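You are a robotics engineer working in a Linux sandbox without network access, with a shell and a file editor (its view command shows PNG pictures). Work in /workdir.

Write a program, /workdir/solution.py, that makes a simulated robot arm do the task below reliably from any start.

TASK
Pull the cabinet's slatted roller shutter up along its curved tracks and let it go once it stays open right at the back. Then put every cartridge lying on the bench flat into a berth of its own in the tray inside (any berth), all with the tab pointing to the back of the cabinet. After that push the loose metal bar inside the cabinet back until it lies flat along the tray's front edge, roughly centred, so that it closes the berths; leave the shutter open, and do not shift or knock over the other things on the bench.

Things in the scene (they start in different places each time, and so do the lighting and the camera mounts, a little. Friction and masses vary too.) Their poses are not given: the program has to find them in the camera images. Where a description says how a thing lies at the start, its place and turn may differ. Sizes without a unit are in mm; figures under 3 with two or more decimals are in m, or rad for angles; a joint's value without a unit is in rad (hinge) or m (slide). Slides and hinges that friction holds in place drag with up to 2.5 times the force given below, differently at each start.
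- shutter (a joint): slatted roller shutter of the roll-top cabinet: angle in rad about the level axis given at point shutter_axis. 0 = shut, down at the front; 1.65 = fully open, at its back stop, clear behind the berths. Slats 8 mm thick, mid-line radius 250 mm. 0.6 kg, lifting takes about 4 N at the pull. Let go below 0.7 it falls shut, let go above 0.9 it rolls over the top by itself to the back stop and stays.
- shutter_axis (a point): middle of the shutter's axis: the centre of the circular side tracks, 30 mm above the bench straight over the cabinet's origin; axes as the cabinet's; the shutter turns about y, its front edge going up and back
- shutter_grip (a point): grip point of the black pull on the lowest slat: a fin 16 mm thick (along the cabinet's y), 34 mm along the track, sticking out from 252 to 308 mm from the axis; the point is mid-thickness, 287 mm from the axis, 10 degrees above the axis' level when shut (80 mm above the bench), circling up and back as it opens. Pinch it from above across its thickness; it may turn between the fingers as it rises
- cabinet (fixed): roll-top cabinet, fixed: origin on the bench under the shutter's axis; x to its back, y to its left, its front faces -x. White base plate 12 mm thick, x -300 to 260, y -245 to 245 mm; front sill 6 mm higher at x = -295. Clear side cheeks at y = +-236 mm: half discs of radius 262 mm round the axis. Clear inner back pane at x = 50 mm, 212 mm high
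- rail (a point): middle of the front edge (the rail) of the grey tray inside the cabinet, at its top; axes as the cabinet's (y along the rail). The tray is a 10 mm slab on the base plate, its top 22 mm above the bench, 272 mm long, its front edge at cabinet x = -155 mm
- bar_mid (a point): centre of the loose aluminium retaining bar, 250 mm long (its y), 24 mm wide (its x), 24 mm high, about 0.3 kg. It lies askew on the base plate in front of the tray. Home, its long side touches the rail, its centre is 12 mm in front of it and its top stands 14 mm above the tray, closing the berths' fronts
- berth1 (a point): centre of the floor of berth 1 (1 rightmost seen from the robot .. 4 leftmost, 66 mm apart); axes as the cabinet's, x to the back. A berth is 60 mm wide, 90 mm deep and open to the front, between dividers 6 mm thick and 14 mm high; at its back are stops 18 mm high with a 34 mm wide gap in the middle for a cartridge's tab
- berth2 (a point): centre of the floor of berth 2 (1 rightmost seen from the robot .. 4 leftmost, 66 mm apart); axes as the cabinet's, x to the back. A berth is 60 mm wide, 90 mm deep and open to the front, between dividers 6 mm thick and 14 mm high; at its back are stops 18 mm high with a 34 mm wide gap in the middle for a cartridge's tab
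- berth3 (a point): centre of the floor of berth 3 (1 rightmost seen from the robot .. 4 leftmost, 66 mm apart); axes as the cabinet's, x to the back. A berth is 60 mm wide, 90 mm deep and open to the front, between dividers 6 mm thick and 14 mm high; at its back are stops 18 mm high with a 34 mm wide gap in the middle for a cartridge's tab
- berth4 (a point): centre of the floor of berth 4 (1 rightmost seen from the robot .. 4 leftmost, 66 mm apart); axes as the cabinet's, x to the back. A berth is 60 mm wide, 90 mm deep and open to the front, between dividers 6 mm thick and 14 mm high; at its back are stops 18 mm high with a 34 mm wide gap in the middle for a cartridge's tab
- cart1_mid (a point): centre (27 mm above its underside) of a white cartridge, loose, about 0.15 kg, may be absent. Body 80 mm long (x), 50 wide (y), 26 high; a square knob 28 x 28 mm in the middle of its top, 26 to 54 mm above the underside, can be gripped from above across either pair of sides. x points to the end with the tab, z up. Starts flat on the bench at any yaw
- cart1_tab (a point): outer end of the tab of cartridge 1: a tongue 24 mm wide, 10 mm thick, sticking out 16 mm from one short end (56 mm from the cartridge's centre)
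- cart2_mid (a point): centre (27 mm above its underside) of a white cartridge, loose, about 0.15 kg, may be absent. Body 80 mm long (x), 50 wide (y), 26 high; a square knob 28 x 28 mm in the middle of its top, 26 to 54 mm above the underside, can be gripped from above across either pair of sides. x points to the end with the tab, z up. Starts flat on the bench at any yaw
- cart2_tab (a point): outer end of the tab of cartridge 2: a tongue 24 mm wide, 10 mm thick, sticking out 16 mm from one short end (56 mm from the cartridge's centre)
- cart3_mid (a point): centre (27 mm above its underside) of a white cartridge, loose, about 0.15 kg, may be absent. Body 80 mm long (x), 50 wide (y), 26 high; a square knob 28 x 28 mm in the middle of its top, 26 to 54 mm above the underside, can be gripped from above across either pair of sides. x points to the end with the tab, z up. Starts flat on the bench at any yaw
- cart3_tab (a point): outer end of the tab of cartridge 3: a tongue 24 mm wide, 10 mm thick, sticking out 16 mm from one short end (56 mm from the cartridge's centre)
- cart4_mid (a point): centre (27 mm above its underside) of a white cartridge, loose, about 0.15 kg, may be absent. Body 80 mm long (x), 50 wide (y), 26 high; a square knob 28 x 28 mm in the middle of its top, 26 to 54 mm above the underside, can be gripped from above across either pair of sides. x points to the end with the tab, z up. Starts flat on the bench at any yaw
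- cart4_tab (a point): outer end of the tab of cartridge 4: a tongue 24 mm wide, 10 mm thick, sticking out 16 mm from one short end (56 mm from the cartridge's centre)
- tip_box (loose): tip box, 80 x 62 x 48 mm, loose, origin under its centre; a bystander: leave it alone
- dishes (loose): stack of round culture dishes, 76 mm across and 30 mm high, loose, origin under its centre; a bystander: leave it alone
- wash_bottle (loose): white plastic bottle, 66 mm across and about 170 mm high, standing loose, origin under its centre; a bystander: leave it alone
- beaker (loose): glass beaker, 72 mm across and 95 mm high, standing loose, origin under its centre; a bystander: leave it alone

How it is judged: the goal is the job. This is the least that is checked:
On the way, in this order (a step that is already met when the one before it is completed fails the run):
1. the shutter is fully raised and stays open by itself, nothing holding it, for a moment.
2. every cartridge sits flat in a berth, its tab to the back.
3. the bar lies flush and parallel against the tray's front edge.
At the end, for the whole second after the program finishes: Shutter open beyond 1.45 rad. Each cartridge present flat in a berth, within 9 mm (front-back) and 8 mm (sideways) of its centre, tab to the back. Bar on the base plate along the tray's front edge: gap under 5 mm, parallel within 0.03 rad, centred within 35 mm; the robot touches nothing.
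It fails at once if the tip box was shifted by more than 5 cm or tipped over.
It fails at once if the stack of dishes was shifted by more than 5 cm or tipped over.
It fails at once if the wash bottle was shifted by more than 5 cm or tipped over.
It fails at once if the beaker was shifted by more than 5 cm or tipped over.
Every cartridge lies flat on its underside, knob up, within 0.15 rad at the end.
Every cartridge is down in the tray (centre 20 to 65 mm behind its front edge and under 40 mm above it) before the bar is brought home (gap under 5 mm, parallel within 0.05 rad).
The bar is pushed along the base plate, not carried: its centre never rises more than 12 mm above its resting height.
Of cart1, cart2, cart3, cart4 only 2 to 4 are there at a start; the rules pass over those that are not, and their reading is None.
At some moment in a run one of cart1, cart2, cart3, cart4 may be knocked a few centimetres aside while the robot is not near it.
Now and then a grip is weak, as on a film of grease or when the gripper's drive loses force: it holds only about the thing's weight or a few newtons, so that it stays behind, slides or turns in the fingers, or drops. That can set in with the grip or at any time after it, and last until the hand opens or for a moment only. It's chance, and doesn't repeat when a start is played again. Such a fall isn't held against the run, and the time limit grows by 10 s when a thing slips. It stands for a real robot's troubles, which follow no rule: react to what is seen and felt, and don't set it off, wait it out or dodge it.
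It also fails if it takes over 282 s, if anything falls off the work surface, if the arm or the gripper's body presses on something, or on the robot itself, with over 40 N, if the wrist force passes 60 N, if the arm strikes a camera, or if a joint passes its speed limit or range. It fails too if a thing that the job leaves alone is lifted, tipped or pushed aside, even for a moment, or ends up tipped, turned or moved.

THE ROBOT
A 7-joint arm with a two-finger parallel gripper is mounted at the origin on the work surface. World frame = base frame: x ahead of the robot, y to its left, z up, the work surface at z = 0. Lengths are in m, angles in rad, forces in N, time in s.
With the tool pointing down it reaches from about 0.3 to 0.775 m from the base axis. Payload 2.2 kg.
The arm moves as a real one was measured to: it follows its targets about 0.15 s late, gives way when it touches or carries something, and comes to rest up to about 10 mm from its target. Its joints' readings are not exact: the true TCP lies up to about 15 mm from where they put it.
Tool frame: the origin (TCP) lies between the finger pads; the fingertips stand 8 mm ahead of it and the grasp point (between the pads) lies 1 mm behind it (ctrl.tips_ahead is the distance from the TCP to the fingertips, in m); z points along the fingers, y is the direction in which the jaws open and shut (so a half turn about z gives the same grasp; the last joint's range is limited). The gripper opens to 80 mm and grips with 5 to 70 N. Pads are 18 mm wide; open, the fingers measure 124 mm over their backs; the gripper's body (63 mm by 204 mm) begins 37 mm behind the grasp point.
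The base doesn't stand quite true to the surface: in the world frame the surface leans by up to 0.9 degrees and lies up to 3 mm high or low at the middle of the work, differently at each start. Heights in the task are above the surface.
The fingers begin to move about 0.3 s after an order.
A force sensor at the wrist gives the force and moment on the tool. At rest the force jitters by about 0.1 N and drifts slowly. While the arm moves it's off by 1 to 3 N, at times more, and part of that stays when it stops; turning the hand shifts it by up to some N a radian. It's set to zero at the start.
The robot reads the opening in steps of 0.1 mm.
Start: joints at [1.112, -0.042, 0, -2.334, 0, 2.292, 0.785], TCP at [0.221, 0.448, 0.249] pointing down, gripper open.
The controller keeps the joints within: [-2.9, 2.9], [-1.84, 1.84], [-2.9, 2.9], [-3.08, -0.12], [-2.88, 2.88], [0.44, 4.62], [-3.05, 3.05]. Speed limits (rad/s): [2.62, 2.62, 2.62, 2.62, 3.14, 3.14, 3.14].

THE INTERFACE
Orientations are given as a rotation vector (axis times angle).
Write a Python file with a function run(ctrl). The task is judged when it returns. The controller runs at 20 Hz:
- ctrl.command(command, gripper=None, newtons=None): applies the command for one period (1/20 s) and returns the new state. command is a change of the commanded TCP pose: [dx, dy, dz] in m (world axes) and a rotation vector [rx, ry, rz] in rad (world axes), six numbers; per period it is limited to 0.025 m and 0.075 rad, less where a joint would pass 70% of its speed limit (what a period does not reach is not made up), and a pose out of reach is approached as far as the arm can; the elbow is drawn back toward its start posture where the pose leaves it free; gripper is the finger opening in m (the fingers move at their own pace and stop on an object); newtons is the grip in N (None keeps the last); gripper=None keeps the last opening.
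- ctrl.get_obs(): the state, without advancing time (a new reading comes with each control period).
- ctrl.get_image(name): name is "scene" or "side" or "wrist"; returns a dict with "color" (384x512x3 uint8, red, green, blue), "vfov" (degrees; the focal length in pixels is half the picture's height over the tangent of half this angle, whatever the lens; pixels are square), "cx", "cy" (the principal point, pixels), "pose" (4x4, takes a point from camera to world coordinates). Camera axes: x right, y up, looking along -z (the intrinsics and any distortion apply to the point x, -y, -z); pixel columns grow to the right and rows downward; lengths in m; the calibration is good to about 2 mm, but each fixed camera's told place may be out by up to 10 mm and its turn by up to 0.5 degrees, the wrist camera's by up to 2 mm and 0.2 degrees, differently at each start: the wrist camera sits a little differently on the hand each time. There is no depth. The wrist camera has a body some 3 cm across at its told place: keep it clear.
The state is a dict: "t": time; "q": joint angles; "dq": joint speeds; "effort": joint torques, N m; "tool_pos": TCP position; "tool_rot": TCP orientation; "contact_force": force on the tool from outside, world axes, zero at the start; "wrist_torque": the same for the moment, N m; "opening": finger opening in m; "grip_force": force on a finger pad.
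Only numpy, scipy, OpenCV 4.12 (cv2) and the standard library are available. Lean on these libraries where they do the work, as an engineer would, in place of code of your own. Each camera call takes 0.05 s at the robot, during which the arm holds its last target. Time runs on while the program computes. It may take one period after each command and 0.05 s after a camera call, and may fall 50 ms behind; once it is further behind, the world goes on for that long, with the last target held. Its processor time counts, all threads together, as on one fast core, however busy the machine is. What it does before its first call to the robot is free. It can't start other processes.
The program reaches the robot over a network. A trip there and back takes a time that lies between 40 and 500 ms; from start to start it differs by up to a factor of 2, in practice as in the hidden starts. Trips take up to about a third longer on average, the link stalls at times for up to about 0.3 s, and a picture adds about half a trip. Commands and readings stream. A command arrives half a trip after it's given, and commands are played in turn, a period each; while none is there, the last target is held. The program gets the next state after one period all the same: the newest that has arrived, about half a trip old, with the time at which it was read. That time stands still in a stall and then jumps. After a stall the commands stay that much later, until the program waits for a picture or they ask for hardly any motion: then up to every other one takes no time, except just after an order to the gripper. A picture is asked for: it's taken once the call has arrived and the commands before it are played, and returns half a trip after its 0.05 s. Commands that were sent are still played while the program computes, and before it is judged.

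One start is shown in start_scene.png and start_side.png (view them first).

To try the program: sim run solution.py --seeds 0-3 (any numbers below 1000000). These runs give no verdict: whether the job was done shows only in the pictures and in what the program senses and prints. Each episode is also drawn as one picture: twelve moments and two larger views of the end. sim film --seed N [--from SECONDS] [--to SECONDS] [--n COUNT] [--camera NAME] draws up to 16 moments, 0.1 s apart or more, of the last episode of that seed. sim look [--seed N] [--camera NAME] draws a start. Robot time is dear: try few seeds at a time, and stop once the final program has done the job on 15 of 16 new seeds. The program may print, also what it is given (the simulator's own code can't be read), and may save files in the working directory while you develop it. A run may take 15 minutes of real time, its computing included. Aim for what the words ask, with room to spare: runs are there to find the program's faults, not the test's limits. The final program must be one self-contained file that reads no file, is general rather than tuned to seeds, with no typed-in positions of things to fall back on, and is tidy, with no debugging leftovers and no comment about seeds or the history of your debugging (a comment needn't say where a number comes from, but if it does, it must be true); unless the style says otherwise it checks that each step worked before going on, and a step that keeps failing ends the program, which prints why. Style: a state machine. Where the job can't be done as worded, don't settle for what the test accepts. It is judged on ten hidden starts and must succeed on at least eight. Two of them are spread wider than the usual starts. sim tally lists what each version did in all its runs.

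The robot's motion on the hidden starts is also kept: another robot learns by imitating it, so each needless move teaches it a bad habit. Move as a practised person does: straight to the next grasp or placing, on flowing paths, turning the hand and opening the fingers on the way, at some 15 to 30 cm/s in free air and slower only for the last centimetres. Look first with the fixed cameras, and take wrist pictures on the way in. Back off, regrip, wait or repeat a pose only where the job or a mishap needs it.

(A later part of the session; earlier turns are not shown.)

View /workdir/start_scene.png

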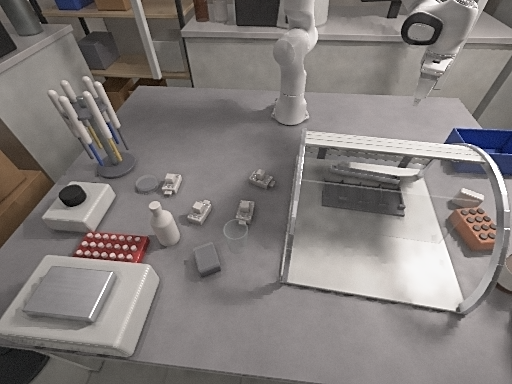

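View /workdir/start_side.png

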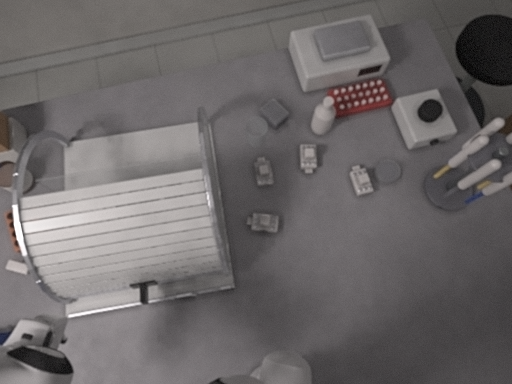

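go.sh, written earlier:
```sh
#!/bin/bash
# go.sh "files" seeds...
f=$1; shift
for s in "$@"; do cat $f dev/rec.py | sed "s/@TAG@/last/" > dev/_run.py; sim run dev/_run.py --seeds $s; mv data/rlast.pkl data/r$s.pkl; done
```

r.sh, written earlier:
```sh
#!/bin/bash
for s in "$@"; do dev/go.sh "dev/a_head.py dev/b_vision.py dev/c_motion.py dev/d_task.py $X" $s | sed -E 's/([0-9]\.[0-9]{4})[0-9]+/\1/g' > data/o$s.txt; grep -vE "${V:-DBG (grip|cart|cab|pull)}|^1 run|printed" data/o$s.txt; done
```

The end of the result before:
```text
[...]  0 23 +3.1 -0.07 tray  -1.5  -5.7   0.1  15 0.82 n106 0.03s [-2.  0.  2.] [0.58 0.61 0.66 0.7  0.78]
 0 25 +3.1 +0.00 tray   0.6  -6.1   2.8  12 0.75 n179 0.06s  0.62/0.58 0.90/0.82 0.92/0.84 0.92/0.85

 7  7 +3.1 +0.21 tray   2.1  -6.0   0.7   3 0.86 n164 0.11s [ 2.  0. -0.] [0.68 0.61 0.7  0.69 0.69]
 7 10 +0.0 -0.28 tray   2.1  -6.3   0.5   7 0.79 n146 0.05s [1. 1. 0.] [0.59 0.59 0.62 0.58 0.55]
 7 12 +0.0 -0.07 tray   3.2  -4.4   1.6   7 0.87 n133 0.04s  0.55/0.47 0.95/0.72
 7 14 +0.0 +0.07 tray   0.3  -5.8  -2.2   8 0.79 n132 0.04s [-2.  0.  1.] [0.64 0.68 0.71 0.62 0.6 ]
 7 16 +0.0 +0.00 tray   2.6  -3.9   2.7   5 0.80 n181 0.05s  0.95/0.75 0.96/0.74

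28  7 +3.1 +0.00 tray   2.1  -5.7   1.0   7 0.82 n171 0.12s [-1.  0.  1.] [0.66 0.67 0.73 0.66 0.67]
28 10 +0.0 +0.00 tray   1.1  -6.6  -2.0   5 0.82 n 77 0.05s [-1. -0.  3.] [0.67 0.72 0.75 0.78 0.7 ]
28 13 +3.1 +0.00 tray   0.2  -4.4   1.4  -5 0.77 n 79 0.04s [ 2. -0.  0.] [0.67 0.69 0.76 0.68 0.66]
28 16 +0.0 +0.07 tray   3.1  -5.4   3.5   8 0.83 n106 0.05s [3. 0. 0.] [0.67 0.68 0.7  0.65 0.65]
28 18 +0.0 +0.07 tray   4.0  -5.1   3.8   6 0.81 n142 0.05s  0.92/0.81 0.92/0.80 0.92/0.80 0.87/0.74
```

```bash
cd /workdir; python3 - <<'E'
import pickle,cv2,numpy as np
o=[]
for s,k in ((43,18),(0,25),(43,19),(44,18)):
    im=pickle.load(open(f'data/r{s}.pkl','rb'))['ims'][k][2]['color'][...,::-1]
    o.append(cv2.resize(im,None,fx=1.6,fy=1.6,interpolation=2))
for n in ('43_9','44_10'): o.append(cv2.resize(cv2.imread(f'pics/f_{n}.png'),None,fx=1.6,fy=1.6,interpolation=2))
cv2.imwrite('pics/t.png',np.vstack([np.hstack(o[i:i+2]) for i in (0,2,4)]))
E
```

View /workdir/pics/t.png

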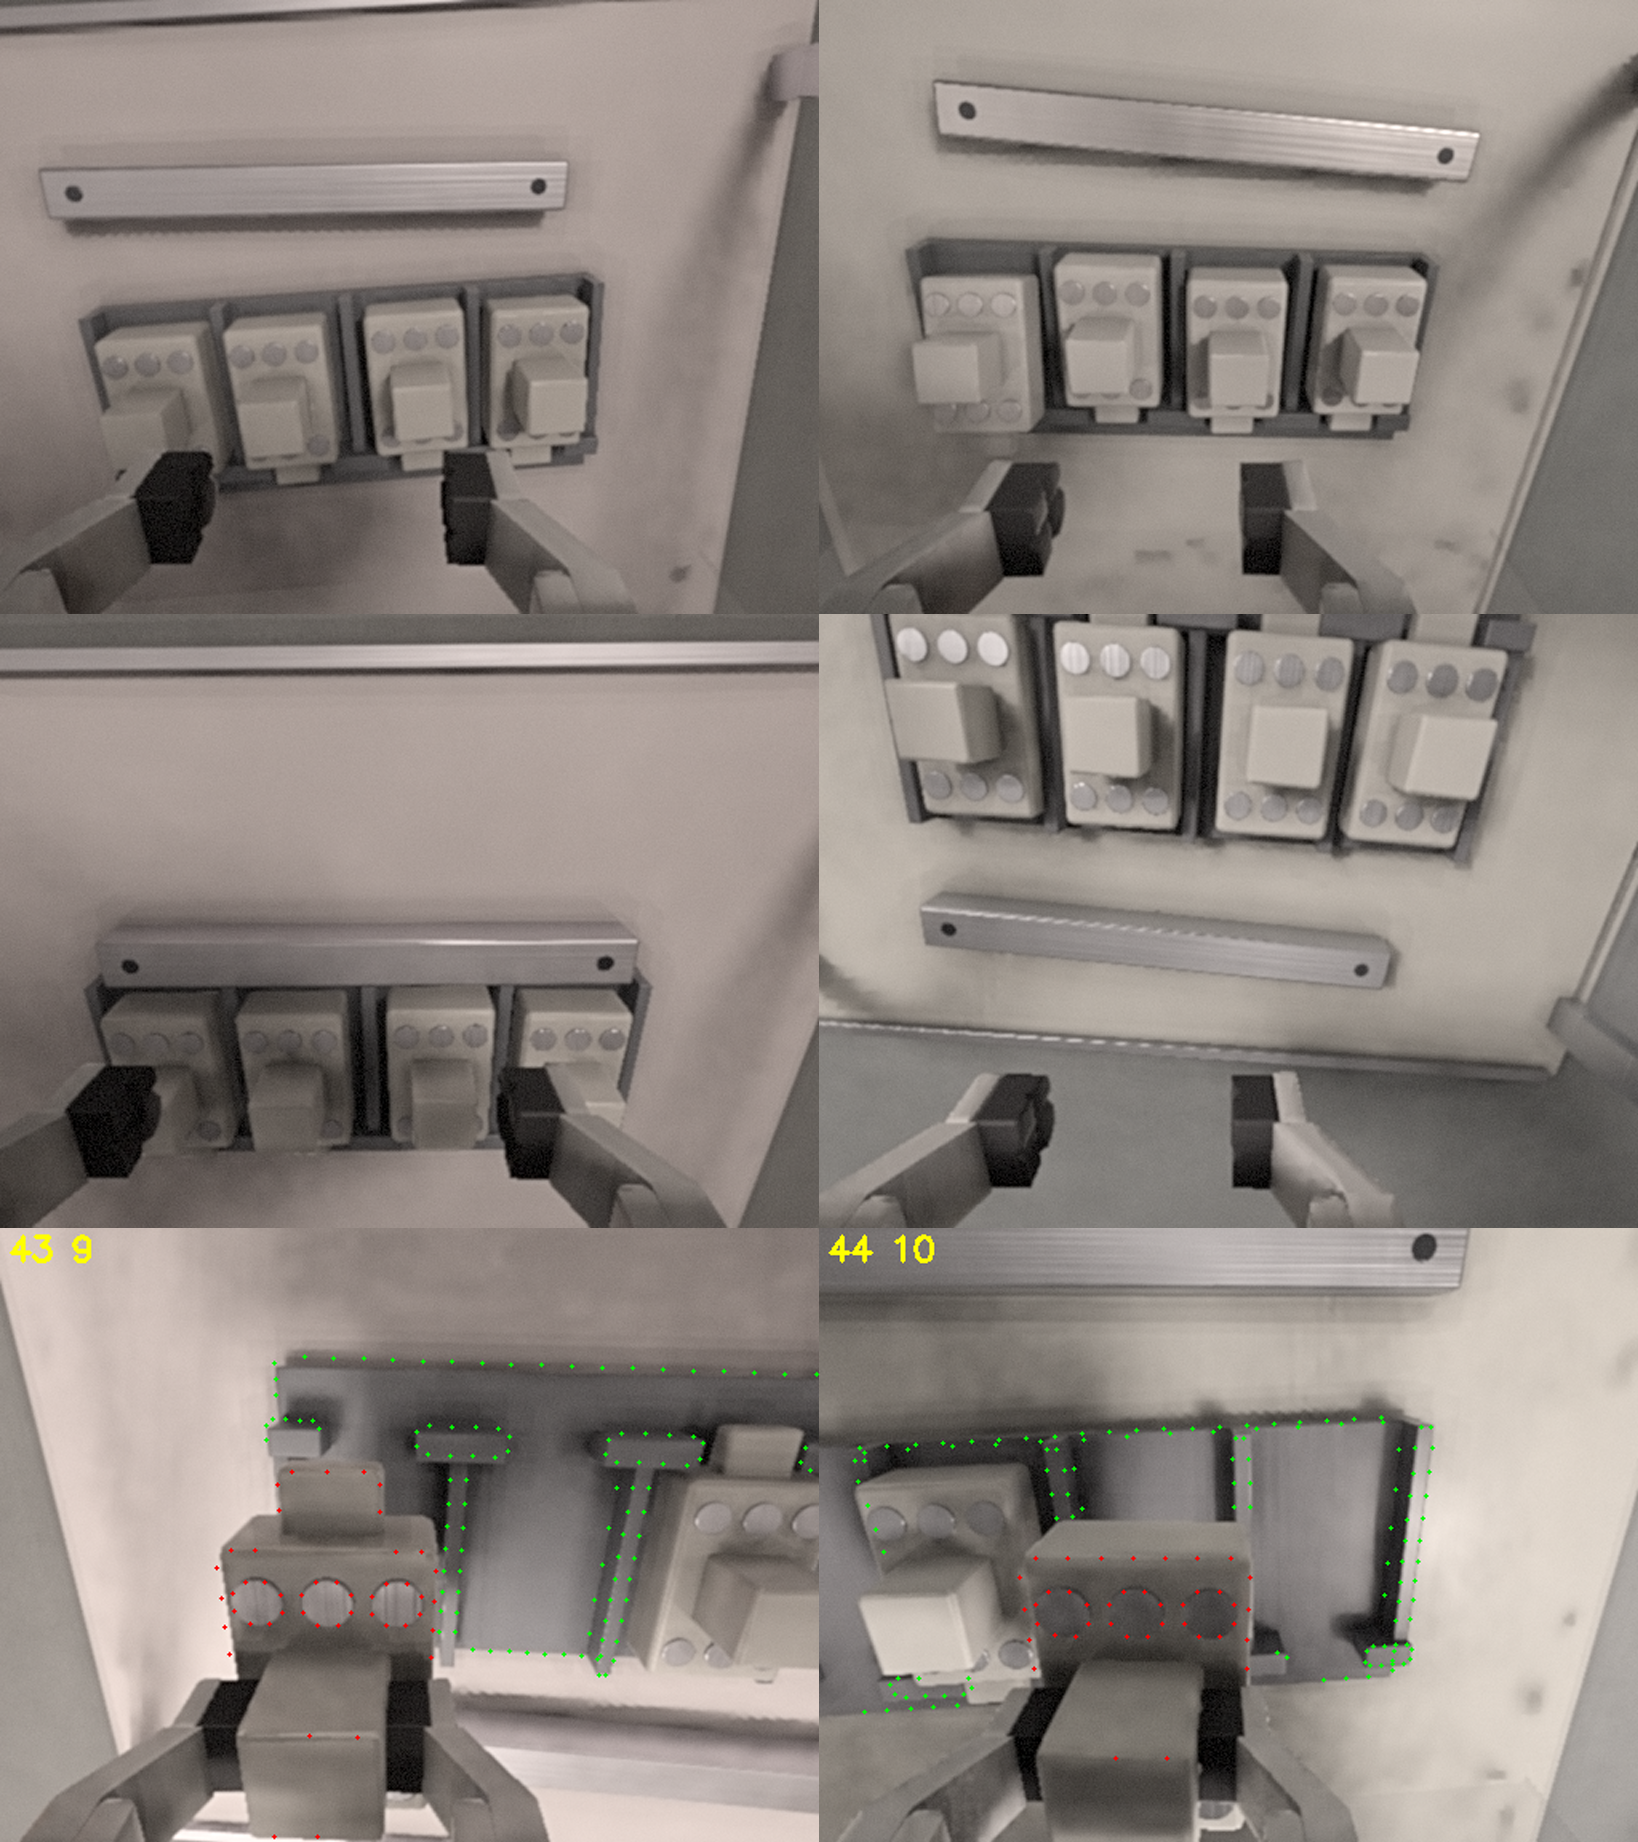

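```bash
cd /workdir && wc -l dev/[a-d]_*.py && cat dev/a_head.py dev/b_vision.py
```

```bash
cd /workdir && cat dev/c_motion.py
```

```bash
cd /workdir && cat dev/d_task.py
```

```bash
cd /workdir && cat dev/t19.py dev/r.sh dev/go.sh dev/rec.py dev/replay.py dev/ed.py; sim tally | tail -30
```

```text
   93 dev/a_head.py
  132 dev/b_old.py
  345 dev/b_vision.py
  246 dev/c_motion.py
  423 dev/d_task.py
 1239 total
"""Open the roll-top cabinet, berth the cartridges and push the retaining bar home.

A thing's pose is (x, y, z, yaw), z being the height of its underside. A hand pose is
(x, y, z, yaw, pitch): the TCP, the hand's turn about the vertical and its lean about the
jaw axis. Outlines are written in mm, everything else in m and rad.
"""
import copy
import itertools
import math
from collections import Counter, deque

import cv2
import numpy as np
from scipy.interpolate import BPoly, make_interp_spline
from scipy.ndimage import uniform_filter1d
from scipy.optimize import linear_sum_assignment, minimize
from scipy.spatial import KDTree
from scipy.spatial.transform import Rotation

cv2.setNumThreads(1)

PERIOD = 0.05
UP = np.array([0.0, 0.0, 1.0])

AXIS_HEIGHT = 0.030
SLAT_RADIUS = 0.254
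PULL_RADIUS = 0.289
PULL_ANGLE = math.radians(10)
PULL_WIDTH = 0.016
CHEEK_RADIUS = 0.263
CHEEK_Y = 0.236
PLATE_TOP = 0.012
TRAY_TOP = 0.022
RAIL_X = -0.155
BERTHS = np.array([[RAIL_X + 0.044, y, TRAY_TOP] for y in (-0.099, -0.033, 0.033, 0.099)])
KNOB_WIDTH = 0.028
KNOB_GRIP_HEIGHT = 0.040
BAR_WIDTH = 0.024
BAR_HOME_X = RAIL_X - BAR_WIDTH / 2
BOTTLE_TIERS = (0.034, 0.112), (0.027, 0.132), (0.017, 0.175)      # radius, height
BEAKER_SIZE = 0.038, 0.096

WORKSPACE_LOW, WORKSPACE_HIGH = np.array([0.1, -0.75]), np.array([0.9, 0.65])
CAMERA_PLACE = np.array([0.0798, 0.0167, -0.084])      # the wrist camera in the tool frame
CAMERA_AXES = np.array([[0, 0.931, 0.365], [1, 0, 0], [0, 0.365, -0.931]])

JAWS_READY = 0.048
HOVER = 0.07


# ---------------------------------------------------------------- geometry

def wrap(angle, period=2 * np.pi):
    return (angle + period / 2) % period - period / 2


def unit(vectors):
    return vectors / (np.linalg.norm(vectors, axis=-1, keepdims=True) + 1e-12)


def smoothstep(s):
    s = np.clip(s, 0, 1)
    return s * s * (3 - 2 * s)


def rot_z(yaw):
    c, s = math.cos(yaw), math.sin(yaw)
    return np.array([[c, -s, 0], [s, c, 0], [0, 0, 1]])


def to_world(pose, points):
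    return np.asarray(points, float) @ rot_z(pose[3]).T + pose[:3]


def to_local(pose, points):
    return (np.asarray(points, float) - pose[:3]) @ rot_z(pose[3])


def hand_axes(hand):
    """Rotation matrices of one or many hand poses."""
    cy, sy, cp, sp = np.cos(hand[..., 3]), np.sin(hand[..., 3]), np.cos(hand[..., 4]), np.sin(hand[..., 4])
    entries = [cy * cp, sy, cy * sp, sy * cp, -cy, sy * sp, sp, 0 * sp, -cp]
    return np.stack(entries, axis=-1).reshape(*hand.shape[:-1], 3, 3)


def moved(hand, offset):
    return hand + np.append(offset, (0, 0))


def backed_off(hand, distance):
    return moved(hand, -distance * hand_axes(hand)[:, 2])


# ---------------------------------------------------------------- vision

class Outline:
    """Points on a thing's level edges. A segment is (x0, y0, x1, y1, z, points, side), where
    side is 1 if the picture is brighter to its left, -1 if to its right and 0 if it may be either."""

    def __init__(self, segments):
        rows = [(x0 + s * (x1 - x0), y0 + s * (y1 - y0), z, (y0 - y1) * (side or 1), (x1 - x0) * (side or 1), 0, side)
                for x0, y0, x1, y1, z, count, side in segments
                for s in (np.arange(count) + 0.5) / count]
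        rows = np.array(rows, float)
        self.points, self.normals = rows[:, :3] / 1000, unit(rows[:, 3:6])
        self.signed = rows[:, 6] != 0
        self.segment = np.repeat(np.arange(len(segments)), [segment[5] for segment in segments])

    def only(self, keep):
        part = copy.copy(self)
        part.points, part.normals, part.signed, part.segment = (
            values[keep] for values in (self.points, self.normals, self.signed, self.segment))
        return part


def rectangle(x0, x1, y0, y1, z, along_x, along_y, side):
    return [(x0, y0, x1, y0, z, along_x, side), (x1, y0, x1, y1, z, along_y, side),
            (x1, y1, x0, y1, z, along_x, side), (x0, y1, x0, y0, z, along_y, side)]


def arc(radius, z, count, side, centre=(0, 0), span=(0, 2 * np.pi)):
    angles, step = np.linspace(*span, count + 1, retstep=True)
    corners = radius / math.cos(step / 2) * np.stack([np.cos(angles), np.sin(angles)], axis=1) + centre
    return [(*a, *b, z, 1, side) for a, b in zip(corners, corners[1:])]


def silhouette(radius, heights):
    """The two sides of a bright upright cylinder, x pointing away from the camera."""
    return [(-side, -radius * side, side, -radius * side, z, 1, 1) for z in heights for side in (1, -1)]


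def corners_of(xs, ys, zs):
    return np.array(list(itertools.product(xs, ys, zs))) / 1000


NEAR_HALF = np.pi / 2, 1.5 * np.pi
SHUT_CABINET = Outline(
    [(-300, 240, -300, -240, 12, 16, 1), (260, -220, 260, 220, 12, 12, 1),      # base plate
     (-300, -245, -255, -245, 12, 5, 1), (-265, 245, -300, 245, 12, 4, 1),
     (-20, -200, -20, 220, 283, 12, 0), (-30, 222, -70, 222, 279, 4, 0),        # top slat
     (-295, -8, -255, -8, 80, 5, -1), (-255, 8, -295, 8, 95, 5, -1), (-247, -35, -247, 35, 90, 6, -1)])
PULL = Outline(rectangle(-18, 18, -35, 35, 258, 8, 12, -1)      # x along the track, z out from the axis
               + [(-16, -7.7, 16, -7.7, 307, 6, 0), (16, 7.7, -16, 7.7, 307, 6, 0), (-17, 7, -17, -7, 307, 5, -1)])
CARTRIDGE_EDGES = (
    [(-39, -24.7, 39, -24.7, 26, 10, 1), (39, 24.7, -39, 24.7, 26, 10, 1), (-39.7, 24, -39.7, -24, 26, 7, 1),
     (39.7, -24, 39.7, -13, 26, 2, 1), (39.7, 13, 39.7, 24, 26, 2, 1),
     (43, -11.7, 56, -11.7, 18, 2, 1), (55.7, -12, 55.7, 12, 18, 3, 1), (56, 11.7, 43, 11.7, 18, 2, 1)]
    + rectangle(-13.6, 13.6, -13.6, 13.6, 54, 3, 3, 1))
CARTRIDGE_BOXES = np.array([((-40, -25, 0), (40, 25, 26)), ((38, -12, 8), (56, 12, 18)), ((-14, -14, 24), (14, 14, 54))]) / 1000
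CARTRIDGE = Outline(CARTRIDGE_EDGES)
CARTRIDGE_CLOSE_UP = Outline([(*edge[:6], 0) for edge in CARTRIDGE_EDGES]     # may lie in the hand's shadow
                             + [edge for cap in itertools.product((-27, 27), (-16, 0, 16)) for edge in arc(6, 27.5, 8, 0, cap)])
BAR = Outline(rectangle(-11.7, 11.7, -124.7, 124.7, 24, 5, 16, 0) + arc(4.5, 24, 8, 0, (0, 112)) + arc(4.5, 24, 8, 0, (0, -112)))
BOTTLE = Outline(silhouette(33, range(20, 101, 20)) + arc(14, 170, 8, 1) + arc(33, 2, 6, 0, span=NEAR_HALF))
BEAKER_WALL = Outline(silhouette(36, range(5, 70, 15)) + arc(36, 2, 6, 1, span=NEAR_HALF))
OPEN_PADS = Outline([(*edge, -1) for edge in (      # as the wrist camera sees them, about the TCP, z away from the tips
    (7.4, 40.9, 7.5, 50.0, -6.8, 6), (-8.7, 48.5, -8.7, 41.0, 9.2, 6), (6.1, 48.8, -7.0, 49.3, 9.2, 5),
    (-1.8, 37.0, 2.7, 36.0, -0.8, 3), (-12.7, 43.1, -6.7, 39.5, 5.2, 4), (6.8, -49.2, 6.9, -40.7, -6.8, 6),
    (-8.7, -40.6, -8.8, -47.4, 9.2, 6), (-7.6, -48.0, 6.4, -48.1, 9.2, 5), (1.7, -38.2, -3.5, -38.6, -0.8, 3),
    (-2.5, -38.9, -7.6, -39.8, 9.2, 4))])


def tray_outline(eye):
    """The tray about the bench point under the rail's middle, as seen from `eye`. Upright faces
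    are darker than level ones; an edge that merely hides something may go either way."""
    ex, ey, _ = 1000 * eye
    segments = [(121, -130, 121, 130, 22, 24, 0), (104, -136, 121, -136, 22, 3, 0), (121, 136, 104, 136, 22, 3, 0)]
    if ex < -15:
        segments += [(0, 130, 0, -130, 22, 16, 0), (0, 130, 0, -130, 12, 24, 0)]
    else:
        segments.append((0, 130, 0, -130, 22, 32, -1))
    for y in (-132, -66, 0, 66, 132):
        segments += rectangle(90, 100, max(y - 16, -135), min(y + 16, 135), 40, 2, 4, 1)
        segments.append((0, y + 3, 0, y - 3, 36, 2, 0))
        for side in (1, -1):
            face, outermost = y + 3 * side, y == 132 * side
            if (ey - face) * side > 20:
                segments += [(3, face, 85, face, 36, 9, -side), (3, face, 85, face, 22, 5, side)]
            else:
                segments.append((3, face, 85, face, 36, 9, side if outermost else 0))
    return Outline(segments)


class View:
    """One calibrated picture, in which outlines are searched for and fitted."""

    def __init__(self, image):
        self.grey = np.log(cv2.cvtColor(image["color"], cv2.COLOR_RGB2GRAY).astype(np.float32) + 12)
        pose = np.array(image["pose"], float)
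        self.axes, self.eye = pose[:3, :3], pose[:3, 3]
        self.focal = self.grey.shape[0] / 2 / math.tan(math.radians(image["vfov"]) / 2)
        self.centre = np.array([image["cx"], image["cy"]])

    def in_frame(self, origin, axes):
        view = copy.copy(self)
        view.eye, view.axes, view.grey = (self.eye - origin) @ axes, axes.T @ self.axes, self.grey.copy()
        return view

    def project(self, points):
        c = (points - self.eye) @ self.axes
        return self.centre + self.focal * c[..., :2] * (1, -1) / np.maximum(-c[..., 2:], 1e-3)

    def hide(self, points):
        """Leave out the part of the picture that a convex body covers."""
        mask = np.zeros(self.grey.shape, np.uint8)
        cv2.fillConvexPoly(mask, cv2.convexHull(self.project(points).astype(np.int32)), 1)
        self.grey = np.where(mask, np.float32("nan"), self.grey)

    def visible(self, outline, pose, cartridges, margin=-0.001):
        """The part of a placed outline that is in the picture and behind none of the cartridges, grown by `margin`."""
        points = to_world(pose, outline.points)
        around = self.project(points)[:, None] + np.array([(3, 3), (3, -3), (-3, 3), (-3, -3)])
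        keep = np.isfinite(self.sample(self.grey, around)).all(axis=1)
        for cartridge in cartridges:
            start = to_local(cartridge, points)
            ray = to_local(cartridge, self.eye) - start + 1e-9
            for low, high in CARTRIDGE_BOXES:
                crossings = np.sort([(low - margin - start) / ray, (high + margin - start) / ray], axis=0)
                keep &= np.maximum(crossings[0].max(axis=1), 0) > crossings[1].min(axis=1)
        return outline.only(keep) if keep.sum() > 10 else outline

    @staticmethod
    def sample(picture, pixels):
        pixels = pixels.astype(np.float32)
        return cv2.remap(picture, pixels[..., 0], pixels[..., 1], cv2.INTER_CUBIC, borderValue=math.nan)

    def plan(self, picture, corner, shape, step, z):
        """The picture as laid on the level plane z: rows along x, columns along y."""
        lens = np.array([[self.focal, 0, -self.centre[0]], [0, -self.focal, -self.centre[1]], [0, 0, -1]])
        grid = np.column_stack([(0, step, 0), (step, 0, 0), np.append(corner, z) - self.eye])
        return cv2.warpPerspective(picture, lens @ self.axes.T @ grid, (int(shape[1]), int(shape[0])),
                                   flags=cv2.INTER_LINEAR | cv2.WARP_INVERSE_MAP, borderValue=math.nan)

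    def search(self, outline, low, high, z, yaws, step, contrast=0.03):
        """How well the outline's edge directions match, for each yaw and each place on a grid."""
        size = np.rint((high - low) / step).astype(int) + 1
        pad = int(np.linalg.norm(outline.points[:, :2], axis=1).max() / step) + 2
        middle = np.append((low + high) / 2, z + outline.points[:, 2].mean())
        smooth = cv2.GaussianBlur(self.grey, (7, 7), 0.5 * step * self.focal / np.linalg.norm(middle - self.eye))
        slopes = {}
        for level in np.unique(outline.points[:, 2]):
            flat = self.plan(smooth, low - pad * step, size + 2 * pad, step, z + level)
            gx, gy = (cv2.patchNaNs(cv2.Sobel(flat, -1, *order, scale=1 / 8), 0) for order in ((0, 1), (1, 0)))
            norm = np.sqrt(gx * gx + gy * gy + contrast ** 2)
            slopes[level] = gx / norm, gy / norm
        scores = np.zeros((len(yaws), *size), np.float32)
        parts = np.split(np.arange(len(outline.points)), np.flatnonzero(np.diff(outline.segment)) + 1)
        for total, yaw in zip(scores, yaws):
            cells = np.rint(outline.points @ rot_z(yaw).T / step).astype(int)[:, :2] + pad
            normals = outline.normals @ rot_z(yaw).T
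            for part in parts:
                k, corner = part[0], cells[part].min(axis=0)
                window = tuple(map(slice, corner, cells[part].max(axis=0) + size))
                gx, gy = slopes[outline.points[k, 2]]
                field = cv2.addWeighted(gx[window], normals[k, 0], gy[window], normals[k, 1], 0)
                field *= np.abs(field) if outline.signed[k] else field
                for i, j in (cells[part] - corner).tolist():
                    total += field[i:i + size[0], j:j + size[1]]
        return scores / len(outline.points)

    def edges(self, outline, pose):
        """Where the outline's points fall in the picture, and the direction to their bright side."""
        points = to_world(pose, outline.points)
        tangents = np.cross(outline.normals @ rot_z(pose[3]).T, UP)
        pixels = self.project(points)
        return pixels, unit(self.project(points + 1e-3 * tangents) - pixels)[:, ::-1] * (1, -1)

    def fit(self, outline, pose, reach, z_sigma):
        """Draw the outline onto the edges within `reach` pixels. Returns the pose and its match, 0 to 1."""
        start, pose = np.array(pose, float), np.array(pose, float)
        smooth = cv2.GaussianBlur(self.grey, (5, 5), 0.7)
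        prior = np.diag(4 / np.array([0.02, 0.02, z_sigma, 0.3]) ** 2)
        rows = np.arange(len(outline.points))
        for span in np.ceil(np.geomspace(max(reach, 2), 2, 4) - 0.01):
            pixels, across = self.edges(outline, pose)
            offsets = np.arange(-span - 1, span + 1.01, 0.5)
            profile = self.sample(smooth, pixels[:, None] + offsets[:, None] * across[:, None])
            slope = np.nan_to_num(profile[:, 2:] - profile[:, :-2]) * np.isfinite(profile).all(axis=1, keepdims=True)
            slope = np.where(outline.signed[:, None], slope, np.abs(slope))
            left, mid, right, offsets = slope[:, :-2], slope[:, 1:-1], slope[:, 2:], offsets[2:-2]
            merit = np.maximum(mid, 0) * (mid >= left) * (mid > right) * np.exp(-(offsets / span) ** 2)
            k = merit.argmax(axis=1)
            left, mid, right = left[rows, k], mid[rows, k], right[rows, k]
            shift = offsets[k] + 0.25 * np.clip((right - left) / np.maximum(2 * mid - left - right, 1e-6), -1, 1)
            strength = (merit[rows, k] > 0) * mid ** 2 / (mid ** 2 + 0.02 ** 2)
            nudged = [self.project(to_world(pose + nudge, outline.points)) for nudge in 1e-4 * np.eye(4)]
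            jacobian = ((nudged - pixels) * across).sum(axis=2).T / 1e-4
            change = np.zeros(4)
            for scale in np.geomspace(span, max(1, span / 3), 4):
                weighted = jacobian.T * strength / (1 + ((shift - jacobian @ change) / scale) ** 2) ** 2
                change = np.linalg.solve(weighted @ jacobian + prior, weighted @ shift + prior @ (start - pose))
            pose += change
        return pose, self.match(smooth, outline, pose)

    def match(self, smooth, outline, pose):
        """The share of the outline's visible points that lie on an edge running the right way."""
        pixels, across = self.edges(outline, pose)
        at = pixels[:, None] + np.array([[-1], [0], [1]]) * across[:, None]
        rise, skew = (self.sample(smooth, at + d[:, None]) - self.sample(smooth, at - d[:, None])
                      for d in (across, across[:, ::-1] * (1, -1)))
        rise = np.where(outline.signed[:, None], np.maximum(rise, 0), rise)
        good = (rise ** 2 / (rise ** 2 + 3 * skew ** 2 + 0.04 ** 2)).max(axis=1)
        return float(np.nansum(good) / max(np.isfinite(good).sum(), len(good) / 4))

    def find(self, outline, guess, spread, turn, step, heights=(0,), count=1, z_sigma=0.02):
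        """The best fits, as (pose, match), within `spread` metres and `turn` radians of the guess."""
        low, high = guess[:2] - spread, guess[:2] + spread
        turns = math.ceil(turn * np.linalg.norm(outline.points[:, :2], axis=1).max() / (2.5 * step))
        yaws = guess[3] + np.linspace(-turn, turn, 2 * turns + 1)
        scores = np.concatenate([self.search(outline, low, high, guess[2] + z, yaws, step) for z in heights])
        best, found = scores.max(axis=0), []
        for _ in range(count):
            i, j = np.unravel_index(best.argmax(), best.shape)
            level, k = divmod(scores[:, i, j].argmax(), len(yaws))
            pose = np.array([low[0] + i * step, low[1] + j * step, guess[2] + heights[level], yaws[k]])
            distance = np.linalg.norm(to_world(pose, outline.points.mean(axis=0)) - self.eye)
            found.append(self.fit(outline, pose, 1.7 * step * self.focal / distance, z_sigma))
            cv2.circle(best, (int(j), int(i)), 5, -1, -1)
        return sorted(found, key=lambda fit: -fit[1])


class WristView(View):
    """A wrist picture, with the TCP and the tool's axes at the moment it was taken."""

    def __init__(self, image, mount_error):
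        super().__init__(image)
        self.tool = self.axes @ CAMERA_AXES.T
        self.tcp = self.eye - self.tool @ CAMERA_PLACE
        self.eye = self.eye + self.tool @ mount_error

    def measure_mount_error(self):
        """How far the camera sits from its told place, judged by where the wide open fingers appear."""
        flip = np.diag([1, -1, -1])
        pads = self.in_frame(self.tcp, self.tool @ flip)
        offset, match = pads.find(OPEN_PADS, np.zeros(4), 0.003, 0, 0.0005, (-0.0015, 0, 0.0015), z_sigma=0.005)[0]
        return -flip @ offset[:3] if match > 0.75 else np.zeros(3)

    def hide_fingers(self, opening):
        y = 500 * opening
        finger = np.vstack([corners_of((-11, 11), (y - 2, y + 17), (10,)), corners_of((-13, 13), (y - 2, y + 28), (-40,))])
        for side in (1, -1):
            self.hide(self.tcp + (finger * (1, side, 1)) @ self.tool.T)


def find_cabinet(side):
    middle = np.array([0.7, 0, 0, 0])
    return side.find(SHUT_CABINET, middle, np.array([0.25, 0.5]), 0.4, 0.005, (-0.009, 0.009), count=4)[0]


def find_cartridges(view, low=WORKSPACE_LOW, high=WORKSPACE_HIGH, heights=(0,), z_sigma=0.004, least=0.75):
    """Poses of the upright cartridges in an area."""
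    middle = np.append((low + high) / 2, (0, 0))
    poses = []
    for pose, match in view.find(CARTRIDGE, middle, (high - low) / 2, np.pi, 0.003, heights, 8, z_sigma):
        if match > least and all(np.linalg.norm((pose - other)[:2]) > 0.04 for other in poses):
            poses.append(pose)
    return poses


def agreed_peaks(maps, step):
    """The best place in the first camera's map that the second bears out nearby, and any close rivals."""
    slack = cv2.getStructuringElement(cv2.MORPH_ELLIPSE, (int(0.03 / step) | 1,) * 2)
    total = cv2.GaussianBlur(maps[0] + cv2.dilate(maps[1], slack), (0, 0), 0.7)
    enough, peaks = 0.88 * total.max(), []
    while len(peaks) < 4 and total.max() > enough:
        i, j = np.unravel_index(total.argmax(), total.shape)
        peaks.append(WORKSPACE_LOW + step * np.array([i, j]))
        cv2.circle(total, (int(j), int(i)), int(0.04 / step), 0, -1)
    return peaks


def search_round(view, outline, contrast):
    """Scores for a round thing, whose outline turns with its bearing from the camera."""
    dx, dy = (WORKSPACE_LOW + WORKSPACE_HIGH) / 2 - view.eye[:2]
    bearings = math.atan2(dy, dx) + np.linspace(-1.2, 1.2, 9)
    return view.search(outline, WORKSPACE_LOW, WORKSPACE_HIGH, 0, bearings, 0.003, contrast)


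def find_bottle(views):
    return agreed_peaks([search_round(view, BOTTLE, 0.03).max(axis=0) for view in views], 0.003)


def find_beaker(views):
    """The glass shows by its rim, a faint thin ring, and by a wall a little lighter or darker than the bench."""
    step, pad, maps = 0.002, 20, []
    size = np.rint((WORKSPACE_HIGH - WORKSPACE_LOW) / step).astype(int)
    for view in views:
        flat = cv2.GaussianBlur(view.plan(view.grey, WORKSPACE_LOW - pad * step, size + 2 * pad, step, 0.095), (0, 0), 1.3)
        xx, xy, yy = (cv2.patchNaNs(cv2.Sobel(flat, -1, *order, scale=-0.25), 0) for order in ((0, 2), (1, 1), (2, 0)))
        energy = xx * xx + 2 * xy * xy + yy * yy
        norm = np.sqrt(energy + 0.006 ** 2) * (1 + cv2.blur(energy, (11, 11)) / 0.015 ** 2)
        straight, diagonal = (xx - yy) / norm, 2 * xy / norm
        total = np.zeros(size, np.float32)
        for angle in np.arange(24) * np.pi / 24:
            ridge = math.cos(2 * angle) * straight + math.sin(2 * angle) * diagonal
            for i, j in pad + np.rint(np.outer((1, -1), (math.cos(angle), math.sin(angle))) * 0.034 / step).astype(int):
                total += ridge[i:i + size[0], j:j + size[1]]
        wall = np.abs(search_round(view, BEAKER_WALL, 0.008)).max(axis=0)
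        maps.append(total + 8 * cv2.resize(wall, total.shape[::-1]))
    return agreed_peaks(maps, step)


def find_equipment(side, cabinet, cartridges):
    """Bench points covered by things bigger than the loose ones, as a search tree."""
    def disc(size):
        return cv2.getStructuringElement(cv2.MORPH_ELLIPSE, (size, size))

    view = copy.copy(side)
    view.hide(to_world(cabinet, corners_of((-320, 280), (-270, 270), (0, 290))))
    for pose in cartridges:
        view.hide(to_world(pose, corners_of((-55, 65), (-40, 40), (0, 40))))
    smooth = cv2.GaussianBlur(view.grey, (0, 0), 0.8)
    busy = np.uint8(np.hypot(cv2.Sobel(smooth, -1, 1, 0), cv2.Sobel(smooth, -1, 0, 1)) > 0.25)
    busy = cv2.morphologyEx(cv2.morphologyEx(busy, cv2.MORPH_CLOSE, disc(21)), cv2.MORPH_OPEN, disc(35))
    low, step = WORKSPACE_LOW - 0.1, 0.02
    covered = view.plan(np.float32(busy), low, (WORKSPACE_HIGH + 0.1 - low) / step, step, 0) > 0.5
    return KDTree(low + step * np.argwhere(covered))


def pull_frame(cabinet, angle):
    """Origin and axes in which the pull's outline is written, for a shutter angle."""
    tilt = Rotation.from_euler("y", angle + PULL_ANGLE - np.pi / 2).as_matrix()
    return to_world(cabinet, AXIS_HEIGHT * UP), rot_z(cabinet[3]) @ tilt


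def shutter_angle(scene, cabinet):
    """Read from behind the cabinet, by how far down the back the seams between the slats reach."""
    degrees = np.arange(70, 186, 0.25)
    a, y = np.meshgrid(np.radians(degrees), np.linspace(-0.19, 0.19, 39), indexing="ij")
    points = np.stack([-SLAT_RADIUS * np.cos(a), y, AXIS_HEIGHT + SLAT_RADIUS * np.sin(a)], axis=-1)
    unrolled = cv2.blur(np.nan_to_num(scene.sample(scene.grey, scene.project(to_world(cabinet, points)))), (3, 1))
    dark = cv2.morphologyEx(unrolled, cv2.MORPH_BLACKHAT, np.ones((15, 1), np.uint8))
    seam = (cv2.dilate(dark, np.ones((7, 1), np.uint8)) > 0.08).mean(axis=1) - 0.6
    angles = np.arange(-3, 100, 0.5)
    seams = angles[:, None] + 78.6 - 6.8 * np.arange(11)
    return math.radians(angles[np.interp(seams, degrees, seam, left=0).sum(axis=1).argmax()])
```

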